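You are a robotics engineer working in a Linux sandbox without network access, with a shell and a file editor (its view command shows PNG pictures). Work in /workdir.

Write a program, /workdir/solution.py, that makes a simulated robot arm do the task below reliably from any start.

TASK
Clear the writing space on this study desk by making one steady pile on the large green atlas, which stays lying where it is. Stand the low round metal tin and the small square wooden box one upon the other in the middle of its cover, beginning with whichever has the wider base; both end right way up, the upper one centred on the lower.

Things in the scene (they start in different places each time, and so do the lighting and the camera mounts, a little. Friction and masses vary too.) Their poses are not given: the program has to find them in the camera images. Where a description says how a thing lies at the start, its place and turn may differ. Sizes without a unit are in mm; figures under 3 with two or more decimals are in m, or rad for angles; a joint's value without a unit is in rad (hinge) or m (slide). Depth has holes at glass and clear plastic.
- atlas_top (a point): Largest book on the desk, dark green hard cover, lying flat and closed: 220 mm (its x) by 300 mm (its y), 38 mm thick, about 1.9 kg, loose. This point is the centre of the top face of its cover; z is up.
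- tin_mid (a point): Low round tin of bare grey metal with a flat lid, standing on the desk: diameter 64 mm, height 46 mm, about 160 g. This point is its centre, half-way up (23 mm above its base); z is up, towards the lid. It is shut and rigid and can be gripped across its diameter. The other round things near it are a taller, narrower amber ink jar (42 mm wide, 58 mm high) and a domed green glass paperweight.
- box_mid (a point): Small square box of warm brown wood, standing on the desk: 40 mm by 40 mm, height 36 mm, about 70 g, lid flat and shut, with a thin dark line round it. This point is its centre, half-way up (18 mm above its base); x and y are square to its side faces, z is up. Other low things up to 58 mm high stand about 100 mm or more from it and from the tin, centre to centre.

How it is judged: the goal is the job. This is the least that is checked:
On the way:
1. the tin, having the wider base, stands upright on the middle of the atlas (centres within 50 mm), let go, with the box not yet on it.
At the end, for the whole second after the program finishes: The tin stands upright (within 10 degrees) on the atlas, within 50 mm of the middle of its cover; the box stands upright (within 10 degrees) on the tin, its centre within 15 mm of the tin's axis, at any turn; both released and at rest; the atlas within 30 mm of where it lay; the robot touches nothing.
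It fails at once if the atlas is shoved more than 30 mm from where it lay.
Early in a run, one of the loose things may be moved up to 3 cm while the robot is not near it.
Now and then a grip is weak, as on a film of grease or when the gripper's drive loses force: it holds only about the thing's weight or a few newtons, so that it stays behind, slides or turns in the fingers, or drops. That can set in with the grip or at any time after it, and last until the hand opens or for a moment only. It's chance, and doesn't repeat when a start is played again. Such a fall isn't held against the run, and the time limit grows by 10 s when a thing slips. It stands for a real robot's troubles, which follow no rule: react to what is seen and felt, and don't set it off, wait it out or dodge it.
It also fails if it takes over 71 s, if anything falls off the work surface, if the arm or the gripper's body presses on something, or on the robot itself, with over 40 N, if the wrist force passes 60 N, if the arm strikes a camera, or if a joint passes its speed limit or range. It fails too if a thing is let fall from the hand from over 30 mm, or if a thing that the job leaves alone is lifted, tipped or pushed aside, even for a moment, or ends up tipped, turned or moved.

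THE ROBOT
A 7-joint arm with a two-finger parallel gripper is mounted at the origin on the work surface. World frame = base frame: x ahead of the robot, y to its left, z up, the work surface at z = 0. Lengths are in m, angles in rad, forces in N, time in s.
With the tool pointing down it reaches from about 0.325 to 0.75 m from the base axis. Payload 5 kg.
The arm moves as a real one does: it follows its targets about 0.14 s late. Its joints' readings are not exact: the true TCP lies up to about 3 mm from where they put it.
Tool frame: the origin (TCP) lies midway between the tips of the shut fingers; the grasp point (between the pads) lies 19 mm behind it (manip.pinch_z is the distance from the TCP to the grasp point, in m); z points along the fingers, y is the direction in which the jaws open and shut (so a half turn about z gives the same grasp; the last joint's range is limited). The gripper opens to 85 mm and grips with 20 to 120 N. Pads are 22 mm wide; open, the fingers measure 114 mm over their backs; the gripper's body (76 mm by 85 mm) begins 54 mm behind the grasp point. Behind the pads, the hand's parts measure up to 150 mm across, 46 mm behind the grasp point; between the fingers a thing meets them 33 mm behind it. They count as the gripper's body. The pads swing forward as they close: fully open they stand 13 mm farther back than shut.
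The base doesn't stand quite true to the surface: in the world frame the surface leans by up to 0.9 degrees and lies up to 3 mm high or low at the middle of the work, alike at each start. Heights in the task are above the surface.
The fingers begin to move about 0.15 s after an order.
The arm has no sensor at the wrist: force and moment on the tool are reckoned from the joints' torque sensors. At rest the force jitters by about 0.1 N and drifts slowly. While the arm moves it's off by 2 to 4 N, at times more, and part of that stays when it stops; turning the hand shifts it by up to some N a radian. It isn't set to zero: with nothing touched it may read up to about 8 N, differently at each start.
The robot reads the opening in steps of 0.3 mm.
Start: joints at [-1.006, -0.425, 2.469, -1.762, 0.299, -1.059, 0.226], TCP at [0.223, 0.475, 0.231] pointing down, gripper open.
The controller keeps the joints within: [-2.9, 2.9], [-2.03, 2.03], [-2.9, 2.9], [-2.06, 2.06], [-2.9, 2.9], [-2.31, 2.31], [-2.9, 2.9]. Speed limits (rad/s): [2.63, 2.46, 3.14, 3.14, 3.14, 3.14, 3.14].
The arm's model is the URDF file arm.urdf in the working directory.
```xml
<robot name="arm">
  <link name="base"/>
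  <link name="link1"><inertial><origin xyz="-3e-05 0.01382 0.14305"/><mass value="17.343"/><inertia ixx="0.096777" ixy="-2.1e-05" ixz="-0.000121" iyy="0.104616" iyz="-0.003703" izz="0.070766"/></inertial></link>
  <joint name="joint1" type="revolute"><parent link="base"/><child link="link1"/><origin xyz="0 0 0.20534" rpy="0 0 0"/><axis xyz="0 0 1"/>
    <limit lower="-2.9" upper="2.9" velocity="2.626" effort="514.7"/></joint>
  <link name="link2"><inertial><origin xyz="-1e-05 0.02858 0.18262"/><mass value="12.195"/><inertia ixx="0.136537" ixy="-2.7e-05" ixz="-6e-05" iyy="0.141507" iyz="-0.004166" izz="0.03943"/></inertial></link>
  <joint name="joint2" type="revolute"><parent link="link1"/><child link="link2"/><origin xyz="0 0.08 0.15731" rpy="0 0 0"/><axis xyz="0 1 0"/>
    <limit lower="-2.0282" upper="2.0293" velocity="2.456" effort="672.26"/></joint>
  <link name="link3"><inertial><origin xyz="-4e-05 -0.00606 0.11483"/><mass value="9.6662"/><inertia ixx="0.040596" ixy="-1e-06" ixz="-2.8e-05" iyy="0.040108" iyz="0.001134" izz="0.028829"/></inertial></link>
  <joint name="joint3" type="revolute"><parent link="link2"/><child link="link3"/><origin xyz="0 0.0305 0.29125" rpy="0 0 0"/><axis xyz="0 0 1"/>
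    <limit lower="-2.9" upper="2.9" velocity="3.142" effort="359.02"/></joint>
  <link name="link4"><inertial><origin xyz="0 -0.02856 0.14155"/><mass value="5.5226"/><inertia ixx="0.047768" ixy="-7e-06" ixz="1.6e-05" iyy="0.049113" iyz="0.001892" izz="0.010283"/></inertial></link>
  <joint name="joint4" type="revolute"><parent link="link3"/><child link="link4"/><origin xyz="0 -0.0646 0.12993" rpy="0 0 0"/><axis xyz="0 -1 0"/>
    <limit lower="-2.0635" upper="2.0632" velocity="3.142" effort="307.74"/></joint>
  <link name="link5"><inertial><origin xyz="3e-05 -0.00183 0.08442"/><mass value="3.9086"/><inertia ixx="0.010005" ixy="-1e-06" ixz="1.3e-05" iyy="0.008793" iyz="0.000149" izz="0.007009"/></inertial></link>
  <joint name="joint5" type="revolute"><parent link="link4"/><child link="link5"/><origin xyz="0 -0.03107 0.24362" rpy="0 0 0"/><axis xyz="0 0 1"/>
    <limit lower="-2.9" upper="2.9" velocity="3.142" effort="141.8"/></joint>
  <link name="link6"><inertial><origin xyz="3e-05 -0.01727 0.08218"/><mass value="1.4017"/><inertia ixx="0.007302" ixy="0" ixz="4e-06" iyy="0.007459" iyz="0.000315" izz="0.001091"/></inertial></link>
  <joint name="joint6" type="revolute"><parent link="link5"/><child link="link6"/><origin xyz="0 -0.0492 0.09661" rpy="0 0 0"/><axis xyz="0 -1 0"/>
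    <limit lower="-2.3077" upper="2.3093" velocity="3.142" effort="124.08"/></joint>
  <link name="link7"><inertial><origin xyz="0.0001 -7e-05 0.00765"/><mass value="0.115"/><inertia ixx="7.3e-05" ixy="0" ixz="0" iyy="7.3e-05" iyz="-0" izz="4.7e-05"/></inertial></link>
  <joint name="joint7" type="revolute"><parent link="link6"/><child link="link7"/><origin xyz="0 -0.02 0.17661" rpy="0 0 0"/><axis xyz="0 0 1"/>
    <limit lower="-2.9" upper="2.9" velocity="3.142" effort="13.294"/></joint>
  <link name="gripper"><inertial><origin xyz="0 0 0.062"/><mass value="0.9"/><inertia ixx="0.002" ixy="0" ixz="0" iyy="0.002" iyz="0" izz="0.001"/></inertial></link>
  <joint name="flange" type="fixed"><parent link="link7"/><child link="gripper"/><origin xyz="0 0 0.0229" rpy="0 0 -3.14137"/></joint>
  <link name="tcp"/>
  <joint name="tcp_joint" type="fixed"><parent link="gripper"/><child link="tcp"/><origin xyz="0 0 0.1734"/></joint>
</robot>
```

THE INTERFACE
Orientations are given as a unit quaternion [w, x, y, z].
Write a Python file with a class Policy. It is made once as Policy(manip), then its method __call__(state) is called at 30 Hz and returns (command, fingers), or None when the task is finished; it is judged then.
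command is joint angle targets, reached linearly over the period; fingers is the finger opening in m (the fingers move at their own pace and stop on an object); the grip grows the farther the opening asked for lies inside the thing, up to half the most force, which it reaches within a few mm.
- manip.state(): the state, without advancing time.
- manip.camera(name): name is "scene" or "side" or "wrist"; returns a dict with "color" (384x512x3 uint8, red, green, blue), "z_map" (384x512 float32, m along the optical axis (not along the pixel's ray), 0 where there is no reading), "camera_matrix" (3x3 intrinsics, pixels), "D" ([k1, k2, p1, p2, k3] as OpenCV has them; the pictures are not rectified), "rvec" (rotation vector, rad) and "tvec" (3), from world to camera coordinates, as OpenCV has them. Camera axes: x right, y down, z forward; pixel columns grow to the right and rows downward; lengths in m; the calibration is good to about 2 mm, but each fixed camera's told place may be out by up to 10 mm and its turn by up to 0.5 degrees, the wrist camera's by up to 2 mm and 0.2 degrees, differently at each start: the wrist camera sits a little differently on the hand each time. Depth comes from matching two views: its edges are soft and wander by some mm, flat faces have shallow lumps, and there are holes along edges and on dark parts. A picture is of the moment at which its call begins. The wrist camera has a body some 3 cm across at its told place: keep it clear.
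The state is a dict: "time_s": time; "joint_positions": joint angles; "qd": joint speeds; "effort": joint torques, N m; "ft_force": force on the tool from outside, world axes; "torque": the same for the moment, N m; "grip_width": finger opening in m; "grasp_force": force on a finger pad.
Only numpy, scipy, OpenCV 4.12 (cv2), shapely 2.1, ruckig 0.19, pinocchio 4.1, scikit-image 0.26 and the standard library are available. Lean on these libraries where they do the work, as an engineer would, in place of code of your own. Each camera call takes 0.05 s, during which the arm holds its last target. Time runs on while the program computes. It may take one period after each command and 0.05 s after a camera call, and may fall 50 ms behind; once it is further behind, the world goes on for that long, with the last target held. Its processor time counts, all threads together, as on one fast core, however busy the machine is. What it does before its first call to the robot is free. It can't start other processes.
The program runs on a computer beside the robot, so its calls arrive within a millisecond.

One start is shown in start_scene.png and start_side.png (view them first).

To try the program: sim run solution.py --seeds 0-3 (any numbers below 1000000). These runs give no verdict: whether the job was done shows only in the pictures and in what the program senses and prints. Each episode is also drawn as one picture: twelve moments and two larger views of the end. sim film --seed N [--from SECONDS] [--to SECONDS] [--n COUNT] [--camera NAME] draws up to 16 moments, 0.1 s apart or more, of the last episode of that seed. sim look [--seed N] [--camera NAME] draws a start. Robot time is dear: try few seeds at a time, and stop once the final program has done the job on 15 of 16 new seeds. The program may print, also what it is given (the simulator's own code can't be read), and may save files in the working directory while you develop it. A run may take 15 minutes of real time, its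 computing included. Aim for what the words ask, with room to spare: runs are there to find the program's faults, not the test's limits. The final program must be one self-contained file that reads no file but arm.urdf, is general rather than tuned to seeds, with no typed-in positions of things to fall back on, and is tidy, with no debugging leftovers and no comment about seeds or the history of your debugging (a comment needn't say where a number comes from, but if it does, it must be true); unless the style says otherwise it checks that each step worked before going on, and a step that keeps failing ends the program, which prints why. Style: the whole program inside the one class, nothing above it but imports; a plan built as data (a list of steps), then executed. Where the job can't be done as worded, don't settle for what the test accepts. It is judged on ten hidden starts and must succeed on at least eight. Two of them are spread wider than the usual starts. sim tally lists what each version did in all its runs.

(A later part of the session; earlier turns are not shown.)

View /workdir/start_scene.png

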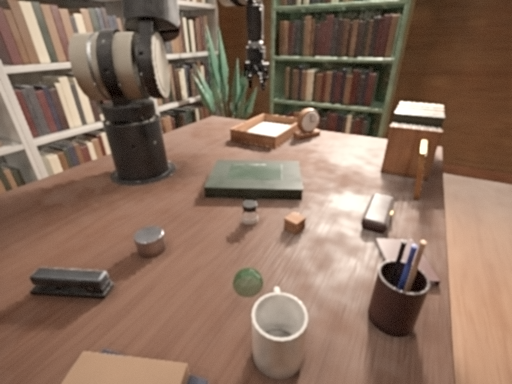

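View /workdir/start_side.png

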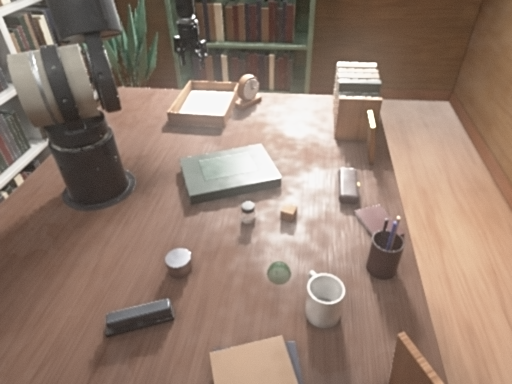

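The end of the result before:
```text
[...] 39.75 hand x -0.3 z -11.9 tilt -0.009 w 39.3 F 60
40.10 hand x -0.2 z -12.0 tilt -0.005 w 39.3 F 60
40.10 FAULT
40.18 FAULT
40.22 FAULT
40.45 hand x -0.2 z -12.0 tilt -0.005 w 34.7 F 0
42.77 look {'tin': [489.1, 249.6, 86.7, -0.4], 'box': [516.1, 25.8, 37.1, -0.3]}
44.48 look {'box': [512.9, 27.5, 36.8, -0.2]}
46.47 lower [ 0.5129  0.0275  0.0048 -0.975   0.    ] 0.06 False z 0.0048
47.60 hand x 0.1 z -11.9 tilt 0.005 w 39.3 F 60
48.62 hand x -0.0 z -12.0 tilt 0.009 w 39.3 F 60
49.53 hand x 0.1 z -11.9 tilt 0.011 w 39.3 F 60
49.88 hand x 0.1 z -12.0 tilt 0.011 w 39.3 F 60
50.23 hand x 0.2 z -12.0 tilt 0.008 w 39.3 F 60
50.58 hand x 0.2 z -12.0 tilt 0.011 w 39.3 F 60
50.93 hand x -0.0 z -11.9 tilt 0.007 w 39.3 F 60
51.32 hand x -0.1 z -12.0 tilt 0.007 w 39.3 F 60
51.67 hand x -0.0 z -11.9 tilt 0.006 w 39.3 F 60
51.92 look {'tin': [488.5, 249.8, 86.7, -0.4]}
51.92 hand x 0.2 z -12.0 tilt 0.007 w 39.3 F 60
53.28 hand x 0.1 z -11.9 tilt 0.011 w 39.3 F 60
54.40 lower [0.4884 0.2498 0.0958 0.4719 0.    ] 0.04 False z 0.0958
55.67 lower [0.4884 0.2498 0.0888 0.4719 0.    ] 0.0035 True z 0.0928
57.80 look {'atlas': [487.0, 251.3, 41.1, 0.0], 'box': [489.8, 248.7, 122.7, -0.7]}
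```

```bash
cd /workdir; sed -i '/pickle.dump/d' dev/wrap.py; rm dev/log/*; mk(){ (cat solution.py dev/wrap.py; echo "FAULTS=$1"; cat dev/fault.py) > dev/run.py; }
mk "{('tin','place'):(0.2,6),('box','place'):(0.45,4)}"; sim run dev/run.py --seeds 12; grep -v 'z -1[267]' dev/log/live* | cut -c1-150; cat solution.py
```

```text
seed 12: ran (37.62 s)
  peaks (forces smoothed over 0.04 s; joint_speed as a share of its limit): {'wrist_N': 31.77, 'joint_speed': 0.5}
  printed:
    18.3 s: the tin stands on the atlas, 17.4 mm off centre.
    36.3 s: the box stands on the tin, 4.0 mm off centre.
    36.3 s: the pile stands.
    log 19490959
seed 12 drawn, picture: /workdir/pics/film_20_12.png
1 run
2.67 look {'atlas': [459.1, 181.4, 37.5, 0.4], 'box': [470.6, -121.5, 31.2, -0.7]}
4.52 look {'tin': [683.4, -240.8, 44.4, 0.3]}
6.00 look {'tin': [679.8, -241.1, 45.0, 0.3]}
8.18 lower [ 0.6798 -0.2411  0.003  -0.3408  0.    ] 0.06 False z 0.0030
15.03 look {}
15.23 FAULT
15.27 FAULT
15.30 FAULT
15.33 FAULT
15.37 FAULT
15.45 FAULT
15.75 lower [0.459  0.1813 0.0457 0.3763 0.    ] 0.04 True z 0.0832
18.28 look {'atlas': [459.5, 182.3, 37.5, -0.2], 'tin': [459.2, 164.9, 83.4, -0.2]}
19.87 look {'box': [472.5, -120.7, 34.2, 0.2]}
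21.25 look {'box': [471.4, -121.7, 35.4, 0.1]}
23.23 lower [ 0.4714 -0.1217  0.0034 -0.5225  0.    ] 0.06 False z 0.0034
29.25 look {'tin': [459.7, 164.2, 85.9, 0.2]}
29.72 FAULT
29.75 FAULT
29.78 FAULT
29.82 FAULT
30.58 hand x -7.5 z 2.8 tilt -0.112 w 39.8 F 4
31.47 lower [ 0.4671  0.1669  0.1075  0.3447 -0.1124] 0.04 False z 0.1075
34.07 lower [ 0.4671  0.1669  0.1005  0.3447 -0.1124] 0.0035 False z 0.1005
36.27 look {'atlas': [459.8, 181.1, 38.9, 0.8], 'box': [456.4, 162.1, 121.0, 0.1]}
import cv2
import numpy as np
import pinocchio as pin
import ruckig
import shapely
from scipy import ndimage
from scipy.interpolate import CubicSpline


class Policy:
    """Piles the tin and the box, the wider one first, on the middle of the atlas.

    Things are told apart by the height and outline of their top faces in the depth
    pictures. Steps are generators that yield one command per control period.
    A hand pose is [x, y, z, yaw, pitch]: the TCP, the heading of the hand's camera
    side, and the lean of the fingers from straight down towards that heading.
    """

    class StepFailed(Exception):
        """A step did not have the effect that it should have."""

    # size: the top face; fill: the share of its bounding rectangle that the face covers;
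    # opening: the jaws on approach; centred: how near the middle of its support it must stand.
    THINGS = {
        "atlas": dict(size=(0.220, 0.300), height=0.038, fill=1.0),
        "tin": dict(size=(0.064, 0.064), height=0.046, fill=np.pi / 4, opening=0.085, centred=0.020),
        "box": dict(size=(0.040, 0.040), height=0.036, fill=1.0, opening=0.064, centred=0.007),
    }
    TRIES = 4
    PERIOD = 1 / 30
    OPEN = 0.085
    SQUEEZE = 0.014         # the opening asked for lies this far inside the thing
    FIRM_GRIP = 45.0        # N on a pad
    TIP_HEIGHT = 0.004      # TCP above the base of the thing it grips
    CARRY_GAP = 0.016       # least room between a carried thing and what passes beneath it
    SLIP = 0.005            # sliding in the fingers that calls for a fresh grip
    TOUCH_FORCE = 3.5
    BUMP_FORCE = 18.0
    GLASS_HEIGHT = 0.058    # taken for whatever leaves a hole in the depth picture
    MAP_ORIGIN = np.array([-0.2, -0.9])
    MAP_SHAPE = (240, 360)
    MAP_CELL = 0.005
    MAP_CEILING = 0.2

    def __init__(self, manip):
        self.manip = manip
        self.model = pin.buildModelFromUrdf("arm.urdf")
        self.data = self.model.createData()
        self.tcp = self.model.getFrameId("tcp")
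        self.state = None
        self.q = None               # joint targets
        self.pose = None            # hand pose that they stand for
        self.fingers = self.OPEN
        self.rays = {}
        self.desk = None            # z = desk . (x, y, 1)
        self.desk_points = []
        self.map = np.zeros(self.MAP_SHAPE, np.float32)     # heights above the desk
        cells = np.moveaxis(np.indices(self.MAP_SHAPE), 0, -1)
        self.map_xy = self.MAP_ORIGIN + (cells + 0.5) * self.MAP_CELL
        self.seen = {}              # name -> top face as the wrist camera last saw it
        self.hints = {}             # name -> likely places according to the fixed cameras
        self.held = None            # the thing in the hand and how it lies there
        self.slipped = set()        # things that have slipped in or from the fingers
        self.plan = self._make_plan()
        self.commands = self._execute()

    def __call__(self, state):
        self.state = state
        return next(self.commands, None)

    # ------------------------------------------------------------------ plan

    def _make_plan(self):
        """Each step is (action, arguments, index of the step to go back to if it fails)."""
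        plan = [(self._survey, (), 0), (self._find, ("atlas",), 1)]
        support = "atlas"
        for name in sorted(("box", "tin"), key=lambda n: -self.THINGS[n]["size"][0]):
            again = len(plan)
            plan += [
                (self._find, (name,), again),
                (self._pick, (name, support), again),
                (self._carry, (name, support), again),
                (self._place, (name, support), again),
                (self._check, (name, support), again),
            ]
            support = name
        return plan

    def _execute(self):
        self.q = np.array(self.state["joint_positions"], float)
        failures = [0] * len(self.plan)
        index, recovering = 0, False
        while index < len(self.plan):
            action, arguments, again = self.plan[index]
            try:
                if recovering:
                    yield from self._free_hand()
                yield from action(*arguments)
                index, recovering = index + 1, False
            except self.StepFailed as why:
                label = " ".join((action.__name__.strip("_"),) + arguments[:1])
                print(f"{self.state['time_s']:.1f} s: {label} failed: {why}.")
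                failures[index] += 1
                if failures[index] >= self.TRIES:
                    print(f"Giving up: {label} failed {self.TRIES} times.")
                    return
                index, recovering = again, True
        print(f"{self.state['time_s']:.1f} s: the pile stands.")

    # ----------------------------------------------------------------- steps

    def _survey(self):
        """Map the desk roughly with the fixed cameras while the hand is still above it all."""
        self._gather_hints(update_map=True)
        yield from self._wait(self.PERIOD)

    def _find(self, name):
        """Get the thing's top face from the wrist camera."""
        if name in self.seen and np.linalg.norm(self.seen[name]["xy"] - self.pose[:2]) < 0.03:
            yield from self._settle()
            if name in self._look():
                return
        for place in self._likely_places(name):
            yield from self._go_to_view(place, self._view_height(name))
            if name in self._look():
                return
        raise self.StepFailed("it is not to be seen standing upright")

    def _pick(self, name, support):
        """Grip the thing, lift it a little and make sure that it came along."""
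        if self._stands_on(name, support):
            return
        thing = self.THINGS[name]
        grasp = yield from self._approach(name)
        for _ in range(3):
            if (yield from self._lower(grasp, 0.06, 0.4, self.BUMP_FORCE)):
                raise self.StepFailed("the fingers met something on the way down")
            yield from self._settle()
            yield from self._close_on(thing["size"][0])
            if abs(self.state["grip_width"] - thing["size"][0]) > 0.004:
                raise self.StepFailed(f"the fingers stopped at {self.state['grip_width'] * 1000:.0f} mm")
            if self.state["grasp_force"] > self.FIRM_GRIP:
                break
            print(f"{self.state['time_s']:.1f} s: the grip on the {name} is weak ({self.state['grasp_force']:.0f} N).")
            yield from self._open_to(thing["opening"])
        else:
            raise self.StepFailed("the grip stays weak")

        self.held = dict(name=name, x=0.0, z=self.TIP_HEIGHT - thing["height"] / 2, tilt=0.0)
        self._expect_in_hand()
        self.held["gripped_z"] = self.held["z"]
        self._erase(name)
        yield from self._move([self._raised(self.CARRY_GAP)], speed=0.08)
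        yield from self._settle()
        if self._has_slipped():
            yield from self._set_down(self.pose[:2], self.seen[name]["z"] - thing["height"])
            raise self.StepFailed("it slipped as it was lifted")

    def _carry(self, name, support):
        """Bring the thing low over the desk to its support, watching the grip on the way."""
        if self.held is None:
            return
        goal = self.seen[support]["xy"]
        if support != "atlas":
            # Stop short of a small support, where the wrist camera can see all of it.
            goal = goal * (1 - 0.064 / np.linalg.norm(goal))
        route = self._plan_route(goal, self.seen[support]["z"])
        if route[0, 2] > self.pose[2] + 0.002:
            yield from self._move(route[:1], speed=0.12)
        if (yield from self._move(route[1:], speed=0.18, ramp=0.5, stop=self._slip_guard())):
            yield from self._rescue(route)
        yield from self._settle()

    def _place(self, name, support):
        """Centre the thing over its support, lower it until it touches, and let go."""
        if self.held is None:
            return
        self._look()
        target = self.seen[support]
        self._expect_in_hand()
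        rest = self._rest_pose(target["xy"], target["z"])
        above = np.r_[rest[:2], max(self.pose[2], rest[2] + 0.012), rest[3:]]
        if above[2] > self.pose[2] + 0.002:
            yield from self._move([self._raised(above[2] - self.pose[2])], speed=0.1)
        yield from self._move([above], speed=0.12, stop=self._is_lost)
        yield from self._set_down(target["xy"], target["z"])
        yield from self._free_hand()

    def _check(self, name, support):
        """Look from above whether the thing stands in the middle of its support."""
        yield from self._go_to_view(self.seen[support]["xy"], self._view_height(support))
        if name not in self._look():
            raise self.StepFailed(f"it is not to be seen upright on the {support}")
        self._expect_upright(name)
        if not self._stands_on(name, support):
            raise self.StepFailed(f"it does not stand in the middle of the {support}")
        offset = np.linalg.norm(self.seen[name]["xy"] - self.seen[support]["xy"])
        print(f"{self.state['time_s']:.1f} s: the {name} stands on the {support}, {offset * 1000:.1f} mm off centre.")

    def _expect_upright(self, name):
        """On its side, either thing is taller than when upright."""
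        if name in self.slipped and self.seen[name]["excess"] > 0.0025:
            raise self.StepFailed("it has tipped over, and this program can't right it")

    def _stands_on(self, name, support):
        top, below, thing = self.seen[name], self.seen[support], self.THINGS[name]
        return (np.linalg.norm(top["xy"] - below["xy"]) < thing["centred"]
                and abs(top["z"] - below["z"] - thing["height"]) < 0.006)

    @staticmethod
    def _view_height(name):
        return 0.38 if name == "atlas" else 0.23

    def _likely_places(self, name):
        """Where it last was, then where the fixed cameras see its like, then all within reach."""
        if name in self.seen:
            yield self.seen[name]["xy"]
            self._gather_hints()
        yield from self.hints[name][:3]
        for bearing in (0.7, 0.0, -0.7):
            yield 0.53 * np.array([np.cos(bearing), np.sin(bearing)])

    # -------------------------------------------------------------- handling

    def _approach(self, name):
        """Bring the open fingers just over the thing, looking again from close by; return the grasp pose."""
        grasp = self._choose_grasp(name)
        for _ in range(3):
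            hover = np.r_[grasp[:2], max(self.seen[name]["z"] + 0.03, self._safe_height(grasp[:2])), grasp[3:]]
            yield from self._move([hover])
            yield from self._settle()
            if name not in self._look():
                raise self.StepFailed("it is no longer under the hand")
            grasp = self._choose_grasp(name)
            if np.linalg.norm(grasp[:2] - hover[:2]) < 0.008 and abs(grasp[3] - hover[3]) < 0.3:
                break
        self._expect_upright(name)
        self.fingers = self.THINGS[name]["opening"]
        yield from self._move([np.r_[grasp[:2], self.seen[name]["z"] + 0.012, grasp[3:]]], speed=0.15)
        yield from self._settle()
        return grasp

    def _choose_grasp(self, name):
        """The grasp pose that leaves the hand the most room, with little turning of the wrist."""
        thing, top = self.THINGS[name], self.seen[name]
        z = top["z"] - thing["height"] + self.TIP_HEIGHT
        bearing = self._bearing(top["xy"])
        if name == "box":
            turns = (top["yaw"] - bearing) % (np.pi / 2) + np.pi / 2 * np.arange(-2, 2)
            turns = turns[np.abs(turns) < 1.7]
        else:
            turns = np.radians(np.arange(-90, 91, 10))

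        offsets = self.map_xy - top["xy"]
        heights = self.map + self._desk_z(self.map_xy) - z
        near = (np.linalg.norm(offsets, axis=-1) < 0.16) & (heights > 0.003) & ~self._footprint(name)
        offsets, heights = offsets[near], heights[near]
        half = thing["opening"] / 2
        # Pads, finger links, body and camera: middle and half length in x, half width, height above the TCP.
        parts = [(0.0, 0.012, half + 0.015, 0.0), (0.0, 0.02, half + 0.033, 0.04),
                 (0.0, 0.04, 0.075, 0.06), (0.06, 0.045, 0.04, 0.115)]

        def room(turn):
            x, y = (offsets @ self._rotation(bearing + turn, 0.0)[:2, :2]).T
            gaps = [np.maximum([np.abs(x - middle) - dx, np.abs(y) - dy, above - heights], 0)
                    for middle, dx, dy, above in parts]
            return np.linalg.norm(gaps, axis=1).min(initial=0.03)

        present = self.pose[3] - bearing
        turn = max(turns, key=lambda t: room(t) - 0.003 * abs(t) - 0.003 * abs(t - present))
        if room(turn) <= 0.0:
            raise self.StepFailed("there is no room for the fingers round it")
        return np.r_[top["xy"], z, bearing + turn, 0.0]

    def _plan_route(self, goal, goal_level):
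        """Hand poses to the goal that keep the held thing low and bend round what stands in the way."""
        floor = self._floor_map(0.05)
        s = np.linspace(0, 1, 40)
        bearing = np.interp(s, (0, 1), (self._bearing(self.pose), self._bearing(goal)))
        radius = np.interp(s, (0, 1), (np.linalg.norm(self.pose[:2]), np.linalg.norm(goal)))
        ways = []
        for bend in (0.0, 0.04, -0.04, 0.08, -0.08, 0.12, -0.12):
            bent = radius + 4 * s * (1 - s) * bend
            if bend == 0.0 or (bent.min() > 0.33 and bent.max() < 0.72):
< truncated lines 319-495 >
...      face = min(faces, key=lambda f: f["misfit"])
                if name in self.seen and np.linalg.norm(face["xy"] - self.seen[name]["xy"]) > 0.008:
                    self._erase(name)
                self.seen[name] = face
                names.append(name)
        self._update_map(view, view["valid"])
        self._map_glass(view)
        return names

    @staticmethod
    def _add_heights(view, desk):
        view["desk"] = desk
        view["heights"] = view["points"][..., 2] - view["points"][..., :2] @ desk[:2] - desk[2]

    @staticmethod
    def _desk_samples(view):
        points = view["points"][::8, ::8][view["valid"][::8, ::8]]
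        return points[(np.abs(points[:, 2]) < 0.03) & (np.linalg.norm(points[:, :2], axis=1) < 0.85)]

    def _fit_desk(self, points):
        if len(points) < 100:
            raise self.StepFailed("the desk is not to be seen")
        design = np.column_stack([points[:, :2], np.ones(len(points))])
        plane = np.array([0.0, 0.0, np.median(points[:, 2])])
        for band in (0.012, 0.008, 0.005, 0.004):
            keep = np.abs(design @ plane - points[:, 2]) < band
            plane = np.linalg.lstsq(design[keep], points[keep, 2], rcond=None)[0]
        return plane

    def _desk_z(self, xy):
        return xy @ self.desk[:2] + self.desk[2]

    def _top_faces(self, view, name, slack):
        """Wholly visible level faces with the thing's outline, at a height at which its top can be."""
        thing = self.THINGS[name]
        atlas, tin = self.THINGS["atlas"]["height"], self.THINGS["tin"]["height"]
        floors = {"atlas": [0.0], "tin": [0.0, atlas], "box": [0.0, atlas, tin, atlas + tin]}[name]
        faces = []
        for floor in floors:
            top = floor + thing["height"]
            band = view["valid"] & (np.abs(view["heights"] - top) < 0.003 + 0.002 * slack)
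            if name != "atlas" and floor == 0.0 and "atlas" in self.seen:
                band[band] = ~self._inside("atlas", view["points"][band][:, :2], 0.004)
            bridged = cv2.morphologyEx(band.astype(np.uint8), cv2.MORPH_CLOSE, np.ones((5, 5), np.uint8))
            region = cv2.morphologyEx(bridged & (band | ~view["valid"]), cv2.MORPH_OPEN, np.ones((3, 3), np.uint8))
            for outline in cv2.findContours(region, cv2.RETR_EXTERNAL, cv2.CHAIN_APPROX_NONE)[0]:
                face = self._measure_face(view, band, outline, name, top, slack)
                if face:
                    faces.append(face)
        return faces

    def _measure_face(self, view, band, outline, name, top, slack):
        """Place, turn, height in excess of `top` and misfit of an outlined face; None if it isn't the thing's."""
        thing = self.THINGS[name]
        u, v = outline[:, 0].T
        xy = view["points"][v, u, :2][band[v, u]]
        if len(xy) < 15 or np.ptp(xy, axis=0).max() < thing["size"][0] / 2:
            return None
        if name == "atlas":
            # Trim off small things of the same height that seem to join it.
            core = shapely.Polygon(xy).simplify(0.001, preserve_topology=False).buffer(-0.05)
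            xy = shapely.get_coordinates(core.convex_hull.buffer(0.05)).astype(np.float32)
            if len(xy) == 0:
                return None
        (cx, cy), sides, angle = cv2.minAreaRect(xy)
        tolerance = (0.014 if name == "atlas" else 0.008) * slack
        size_error = np.abs(np.sort(sides) - thing["size"]).max()
        if size_error > tolerance or not 0.22 < np.hypot(cx, cy) < 0.85:
            return None
        if name != "atlas":
            unseen = np.pad(view["hidden"], 1, constant_values=True).astype(np.uint8)
            if cv2.dilate(unseen, np.ones((5, 5), np.uint8))[v + 1, u + 1].mean() > 0.1:
                return None
        inner = cv2.drawContours(np.zeros(band.shape, np.uint8), [outline], 0, 1, cv2.FILLED) > 0
        on_face = inner & band
        fill_error = abs(cv2.contourArea(xy) / np.prod(sides) - 0.96 * thing["fill"])
        if on_face.sum() < 0.5 * inner.sum() or fill_error > 0.1 + 0.1 * slack:
            return None
        if name == "atlas":
            centre = np.array([cx, cy])
            yaw = np.radians(angle + (0 if sides[0] < sides[1] else 90))
        else:
            centre = np.array(shapely.Polygon(xy).convex_hull.centroid.coords[0])
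            yaw = np.angle(-np.sum(((xy - centre) @ [1, 1j]) ** 4)) / 4
        height = float(np.median(view["heights"][on_face]))
        # The desk or the atlas round it shows how far this picture's heights are out.
        nearby = np.linalg.norm(view["points"][::4, ::4, :2] - centre, axis=-1) < 0.08
        around = view["heights"][::4, ::4][view["valid"][::4, ::4] & nearby]
        around = np.r_[around, around - self.THINGS["atlas"]["height"]]
        around = around[np.abs(around) < 0.006]
        excess = height - top - (np.median(around) if name != "atlas" and len(around) else 0.0)
        return dict(xy=centre, z=view["desk"] @ np.r_[centre, 1.0] + height, yaw=yaw, excess=excess,
                    misfit=size_error / tolerance + 5 * fill_error + abs(excess) / 0.005)

    def _look_in_hand(self):
        """Measure how the held thing lies, from its top face's profile midway between the pads."""
        thing = self.THINGS[self.held["name"]]
        half_width, half_height = thing["size"][0] / 2, thing["height"] / 2
        hand = self._forward(self.state["joint_positions"])
        view = self._cloud("wrist")
        local = (view["points"][::2, ::2][view["valid"][::2, ::2]] - hand.translation) @ hand.rotation
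        x, y, z = local.T
        profile = local[(np.abs(y) < 0.008) & (np.abs(x) < half_width + 0.015) & (z > -0.05) & (z < 0.005)][:, ::2]
        if len(profile) < 100:
            return
        tilts = np.linspace(-0.6, 0.6, 31)
        depths = profile @ [-np.sin(tilts), np.cos(tilts)]
        votes, edges = zip(*(np.histogram(column, 50, (-0.08, 0.02)) for column in depths.T))
        best, level = np.unravel_index(np.argmax(votes), np.shape(votes))
        face = profile[np.abs(depths[:, best] - edges[0][level:level + 2].mean()) < 0.002]
        if len(face) < 50:
            return
        line = cv2.fitLine((face * 1000).astype(np.float32), cv2.DIST_HUBER, 0.5, 0.01, 0.001).ravel()
        tilt = np.arctan(line[1] / line[0])
        along, down = np.array([np.cos(tilt), np.sin(tilt)]), np.array([-np.sin(tilt), np.cos(tilt)])
        x, z = ((np.percentile(face @ along, 98) - half_width) * along
                + (np.median(face @ down) + half_height) * down)
        self.held.update(x=x, z=z, tilt=tilt)

    def _inside(self, name, xy, margin):
        """Which of the points lie within the thing's outline, grown by the margin."""
        top, half = self.seen[name], np.array(self.THINGS[name]["size"]) / 2 + margin
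        local = (xy - top["xy"]) @ self._rotation(top["yaw"], 0.0)[:2, :2]
        if name == "tin":
            return np.linalg.norm(local, axis=-1) < half[0]
        return (np.abs(local) < half).all(axis=-1)

    # ------------------------------------------------------------ height map

    def _cells(self, xy):
        index = np.floor((xy - self.MAP_ORIGIN) / self.MAP_CELL).astype(int)
        return tuple(np.moveaxis(np.clip(index, 0, np.array(self.MAP_SHAPE) - 1), -1, 0))

    def _sample(self, grid, xy):
        return grid[self._cells(xy)]

    def _disc(self, radius):
        return cv2.getStructuringElement(cv2.MORPH_ELLIPSE, (2 * round(radius / self.MAP_CELL) + 1,) * 2)

    def _update_map(self, view, use):
        """Overwrite the cells that the picture shows with the highest point in each."""
        heights = np.clip(view["heights"], 0, self.MAP_CEILING).astype(np.float32)
        # Soft depth edges hang skirts behind low things: steep parts count as the level at their foot.
        lowest = cv2.erode(np.where(use, heights, np.float32(1.0)), np.ones((5, 5), np.uint8))
        steep = (heights - lowest > 0.004) & (heights < self.GLASS_HEIGHT)
        foot = cv2.erode(lowest, np.ones((17, 17), np.uint8))
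        use, heights = use[::2, ::2], np.where(steep, foot, heights)[::2, ::2]
        fresh = np.full(self.MAP_SHAPE, -1.0, np.float32)
        np.maximum.at(fresh, self._cells(view["points"][::2, ::2][use][:, :2]), heights[use])
        self.map = np.where(fresh >= 0, fresh, self.map)

    def _map_glass(self, view):
        holes = (~view["valid"] & ~view["hidden"]).astype(np.uint8)
        rays = view["rays"][cv2.morphologyEx(holes, cv2.MORPH_OPEN, np.ones((11, 11), np.uint8)) > 0]
        drop = self._desk_z(view["eye"][:2]) + 0.015 - view["eye"][2]
        cells = self._cells(view["eye"][:2] + rays[:, :2] * drop / rays[:, 2:])
        self.map[cells] = np.maximum(self.map[cells], self.GLASS_HEIGHT)

    def _footprint(self, name):
        return self._inside(name, self.map_xy, 0.011)

    def _erase(self, name):
        top = self.seen[name]
        self.map[self._footprint(name)] = max(top["z"] - self.THINGS[name]["height"] - self._desk_z(top["xy"]), 0.0)

    def _floor_map(self, radius):
        """The lowest level for the fingertips, of the given reach, with the body and camera above them."""
        return np.max([cv2.dilate(self.map, self._disc(r)) - above
                       for r, above in ((radius, 0.0), (0.08, 0.05), (0.11, 0.11))], axis=0)

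    def _safe_height(self, xy):
        return self._sample(self._floor_map(0.065), xy) + self._desk_z(xy) + 0.015

    # ---------------------------------------------------------------- motion

    @staticmethod
    def _bearing(xy):
        return float(np.arctan2(xy[1], xy[0]))

    @staticmethod
    def _rotation(yaw, pitch):
        return pin.rpy.rpyToMatrix(np.pi, -pitch, yaw)

    def _raised(self, height):
        return self.pose + [0, 0, height, 0, 0]

    def _forward(self, q):
        pin.framesForwardKinematics(self.model, self.data, np.asarray(q, float))
        return self.data.oMf[self.tcp].copy()

    def _inverse(self, pose, guess):
        """Joint angles for a hand pose. Near the base the elbow swings out, so that it need not fold as far."""
        q = np.array(guess, float)
        q[2] = np.interp(np.hypot(*pose[:2]), (0.32, 0.52), (-0.8, 0.0))
        free = [0, 1, 3, 4, 5, 6]
        rotation = self._rotation(*pose[3:])
        for _ in range(60):
            hand = self._forward(q)
            error = np.r_[pose[:3] - hand.translation, pin.log3(rotation @ hand.rotation.T)]
            if np.linalg.norm(error) < 1e-5:
                if (q > self.model.lowerPositionLimit + 0.02).all() and (q < self.model.upperPositionLimit - 0.02).all():
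                    return q
                break
            jacobian = pin.computeFrameJacobian(self.model, self.data, q, self.tcp, pin.LOCAL_WORLD_ALIGNED)[:, free]
            step = jacobian.T @ np.linalg.solve(jacobian @ jacobian.T + 1e-5 * np.eye(6), error)
            q[free] += step * min(1.0, 0.3 / np.abs(step).max())
        raise self.StepFailed(f"{np.round(pose[:3], 3)} is out of reach")

    def _go_to_view(self, xy, height):
        """Point the open hand at a place on the desk from above."""
        bearing, radius = self._bearing(xy), np.linalg.norm(xy)
        reach = np.clip(radius, 0.40, 0.56 if height > 0.3 else 0.64)
        pitch = np.arctan2(radius - reach, height)
        pose = np.array([reach * np.cos(bearing), reach * np.sin(bearing), height, bearing, pitch])
        q = self._inverse(pose, [bearing + 0.1, 0.5, 0.0, -1.4, 0.0, -1.2, 0.1])
        self.fingers = self.OPEN
        way = np.linspace(self.q, q, 20)
        yield from self._follow(way, [self._forward(point).translation for point in way], 0.5, 0.4)
        self.pose = pose
        yield from self._settle()

    def _move(self, poses, speed=0.3, ramp=0.3, stop=None, abrupt=False):
        """Move the hand through the poses in straight lines; return whether `stop` cut the move short."""
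        way = [self.pose]
        for pose in poses:
            change = np.abs(pose - way[-1])
            count = int(max(change[:3].max() / 0.015, change[3:].max() / 0.15)) + 1
            way.extend(np.linspace(way[-1], pose, count + 1)[1:])
        way = np.array(way)
        joints = [self.q]
        for pose in way[1:]:
            joints.append(self._inverse(pose, joints[-1]))
        stopped = yield from self._follow(np.array(joints), way[:, :3], speed, ramp, stop, abrupt)
        self.pose = self._pose_of(self.q) if stopped else way[-1]
        return stopped

    def _lower(self, pose, speed, ramp, force):
        """Move down to the pose, halting at once if the hand is pushed up; return whether it was."""
        before = self.state["ft_force"][2]
        return (yield from self._move([pose], speed, ramp, abrupt=True,
                                      stop=lambda: self.state["ft_force"][2] - before > force))

    def _pose_of(self, q):
        hand = self._forward(q)
        _, pitch, yaw = pin.rpy.matrixToRpy(hand.rotation)
        turn = (yaw - self.pose[3] + np.pi) % (2 * np.pi) - np.pi
        return np.r_[hand.translation, self.pose[3] + turn, -pitch]

    def _follow(self, joints, positions, speed, ramp, stop=None, abrupt=False):
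        """Run along a joint path, within the TCP speed and half the joints' speed limits."""
        times = np.maximum(np.linalg.norm(np.diff(positions, axis=0), axis=1) / speed,
                           (np.abs(np.diff(joints, axis=0)) / (0.5 * self.model.velocityLimit)).max(axis=1))
        knots = np.r_[0.0, np.cumsum(np.maximum(times, 1e-4))]
        path = CubicSpline(knots, joints, bc_type="natural")
        timer, now, then = ruckig.Ruckig(1, self.PERIOD), ruckig.InputParameter(1), ruckig.OutputParameter(1)
        now.current_position, now.target_position = [0.0], [knots[-1]]
        now.max_velocity, now.max_acceleration, now.max_jerk = [1.0], [1 / ramp], [8 / ramp]
        stopped, result = False, ruckig.Result.Working
        while result == ruckig.Result.Working:
            if stop and not stopped:
                stopped = stop()
                if stopped and abrupt:
                    self.q = np.array(self.state["joint_positions"], float)
                    break
                if stopped:
                    now.control_interface = ruckig.ControlInterface.Velocity
                    now.max_acceleration, now.max_jerk = [2 / ramp], [24 / ramp]
            result = timer.update(now, then)
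            then.pass_to_input(now)
            self.q = path(np.clip(then.new_position[0], 0.0, knots[-1]))
            yield self.q, self.fingers
        return stopped

    def _wait(self, seconds):
        for _ in range(round(seconds / self.PERIOD)):
            yield self.q, self.fingers

    def _settle(self):
        """Wait until the arm has caught up with its target."""
        yield from self._wait(0.15)
        for _ in range(15):
            if np.abs(self.state["qd"]).max() < 0.015:
                return
            yield self.q, self.fingers
```

View /workdir/pics/film_20_12.png

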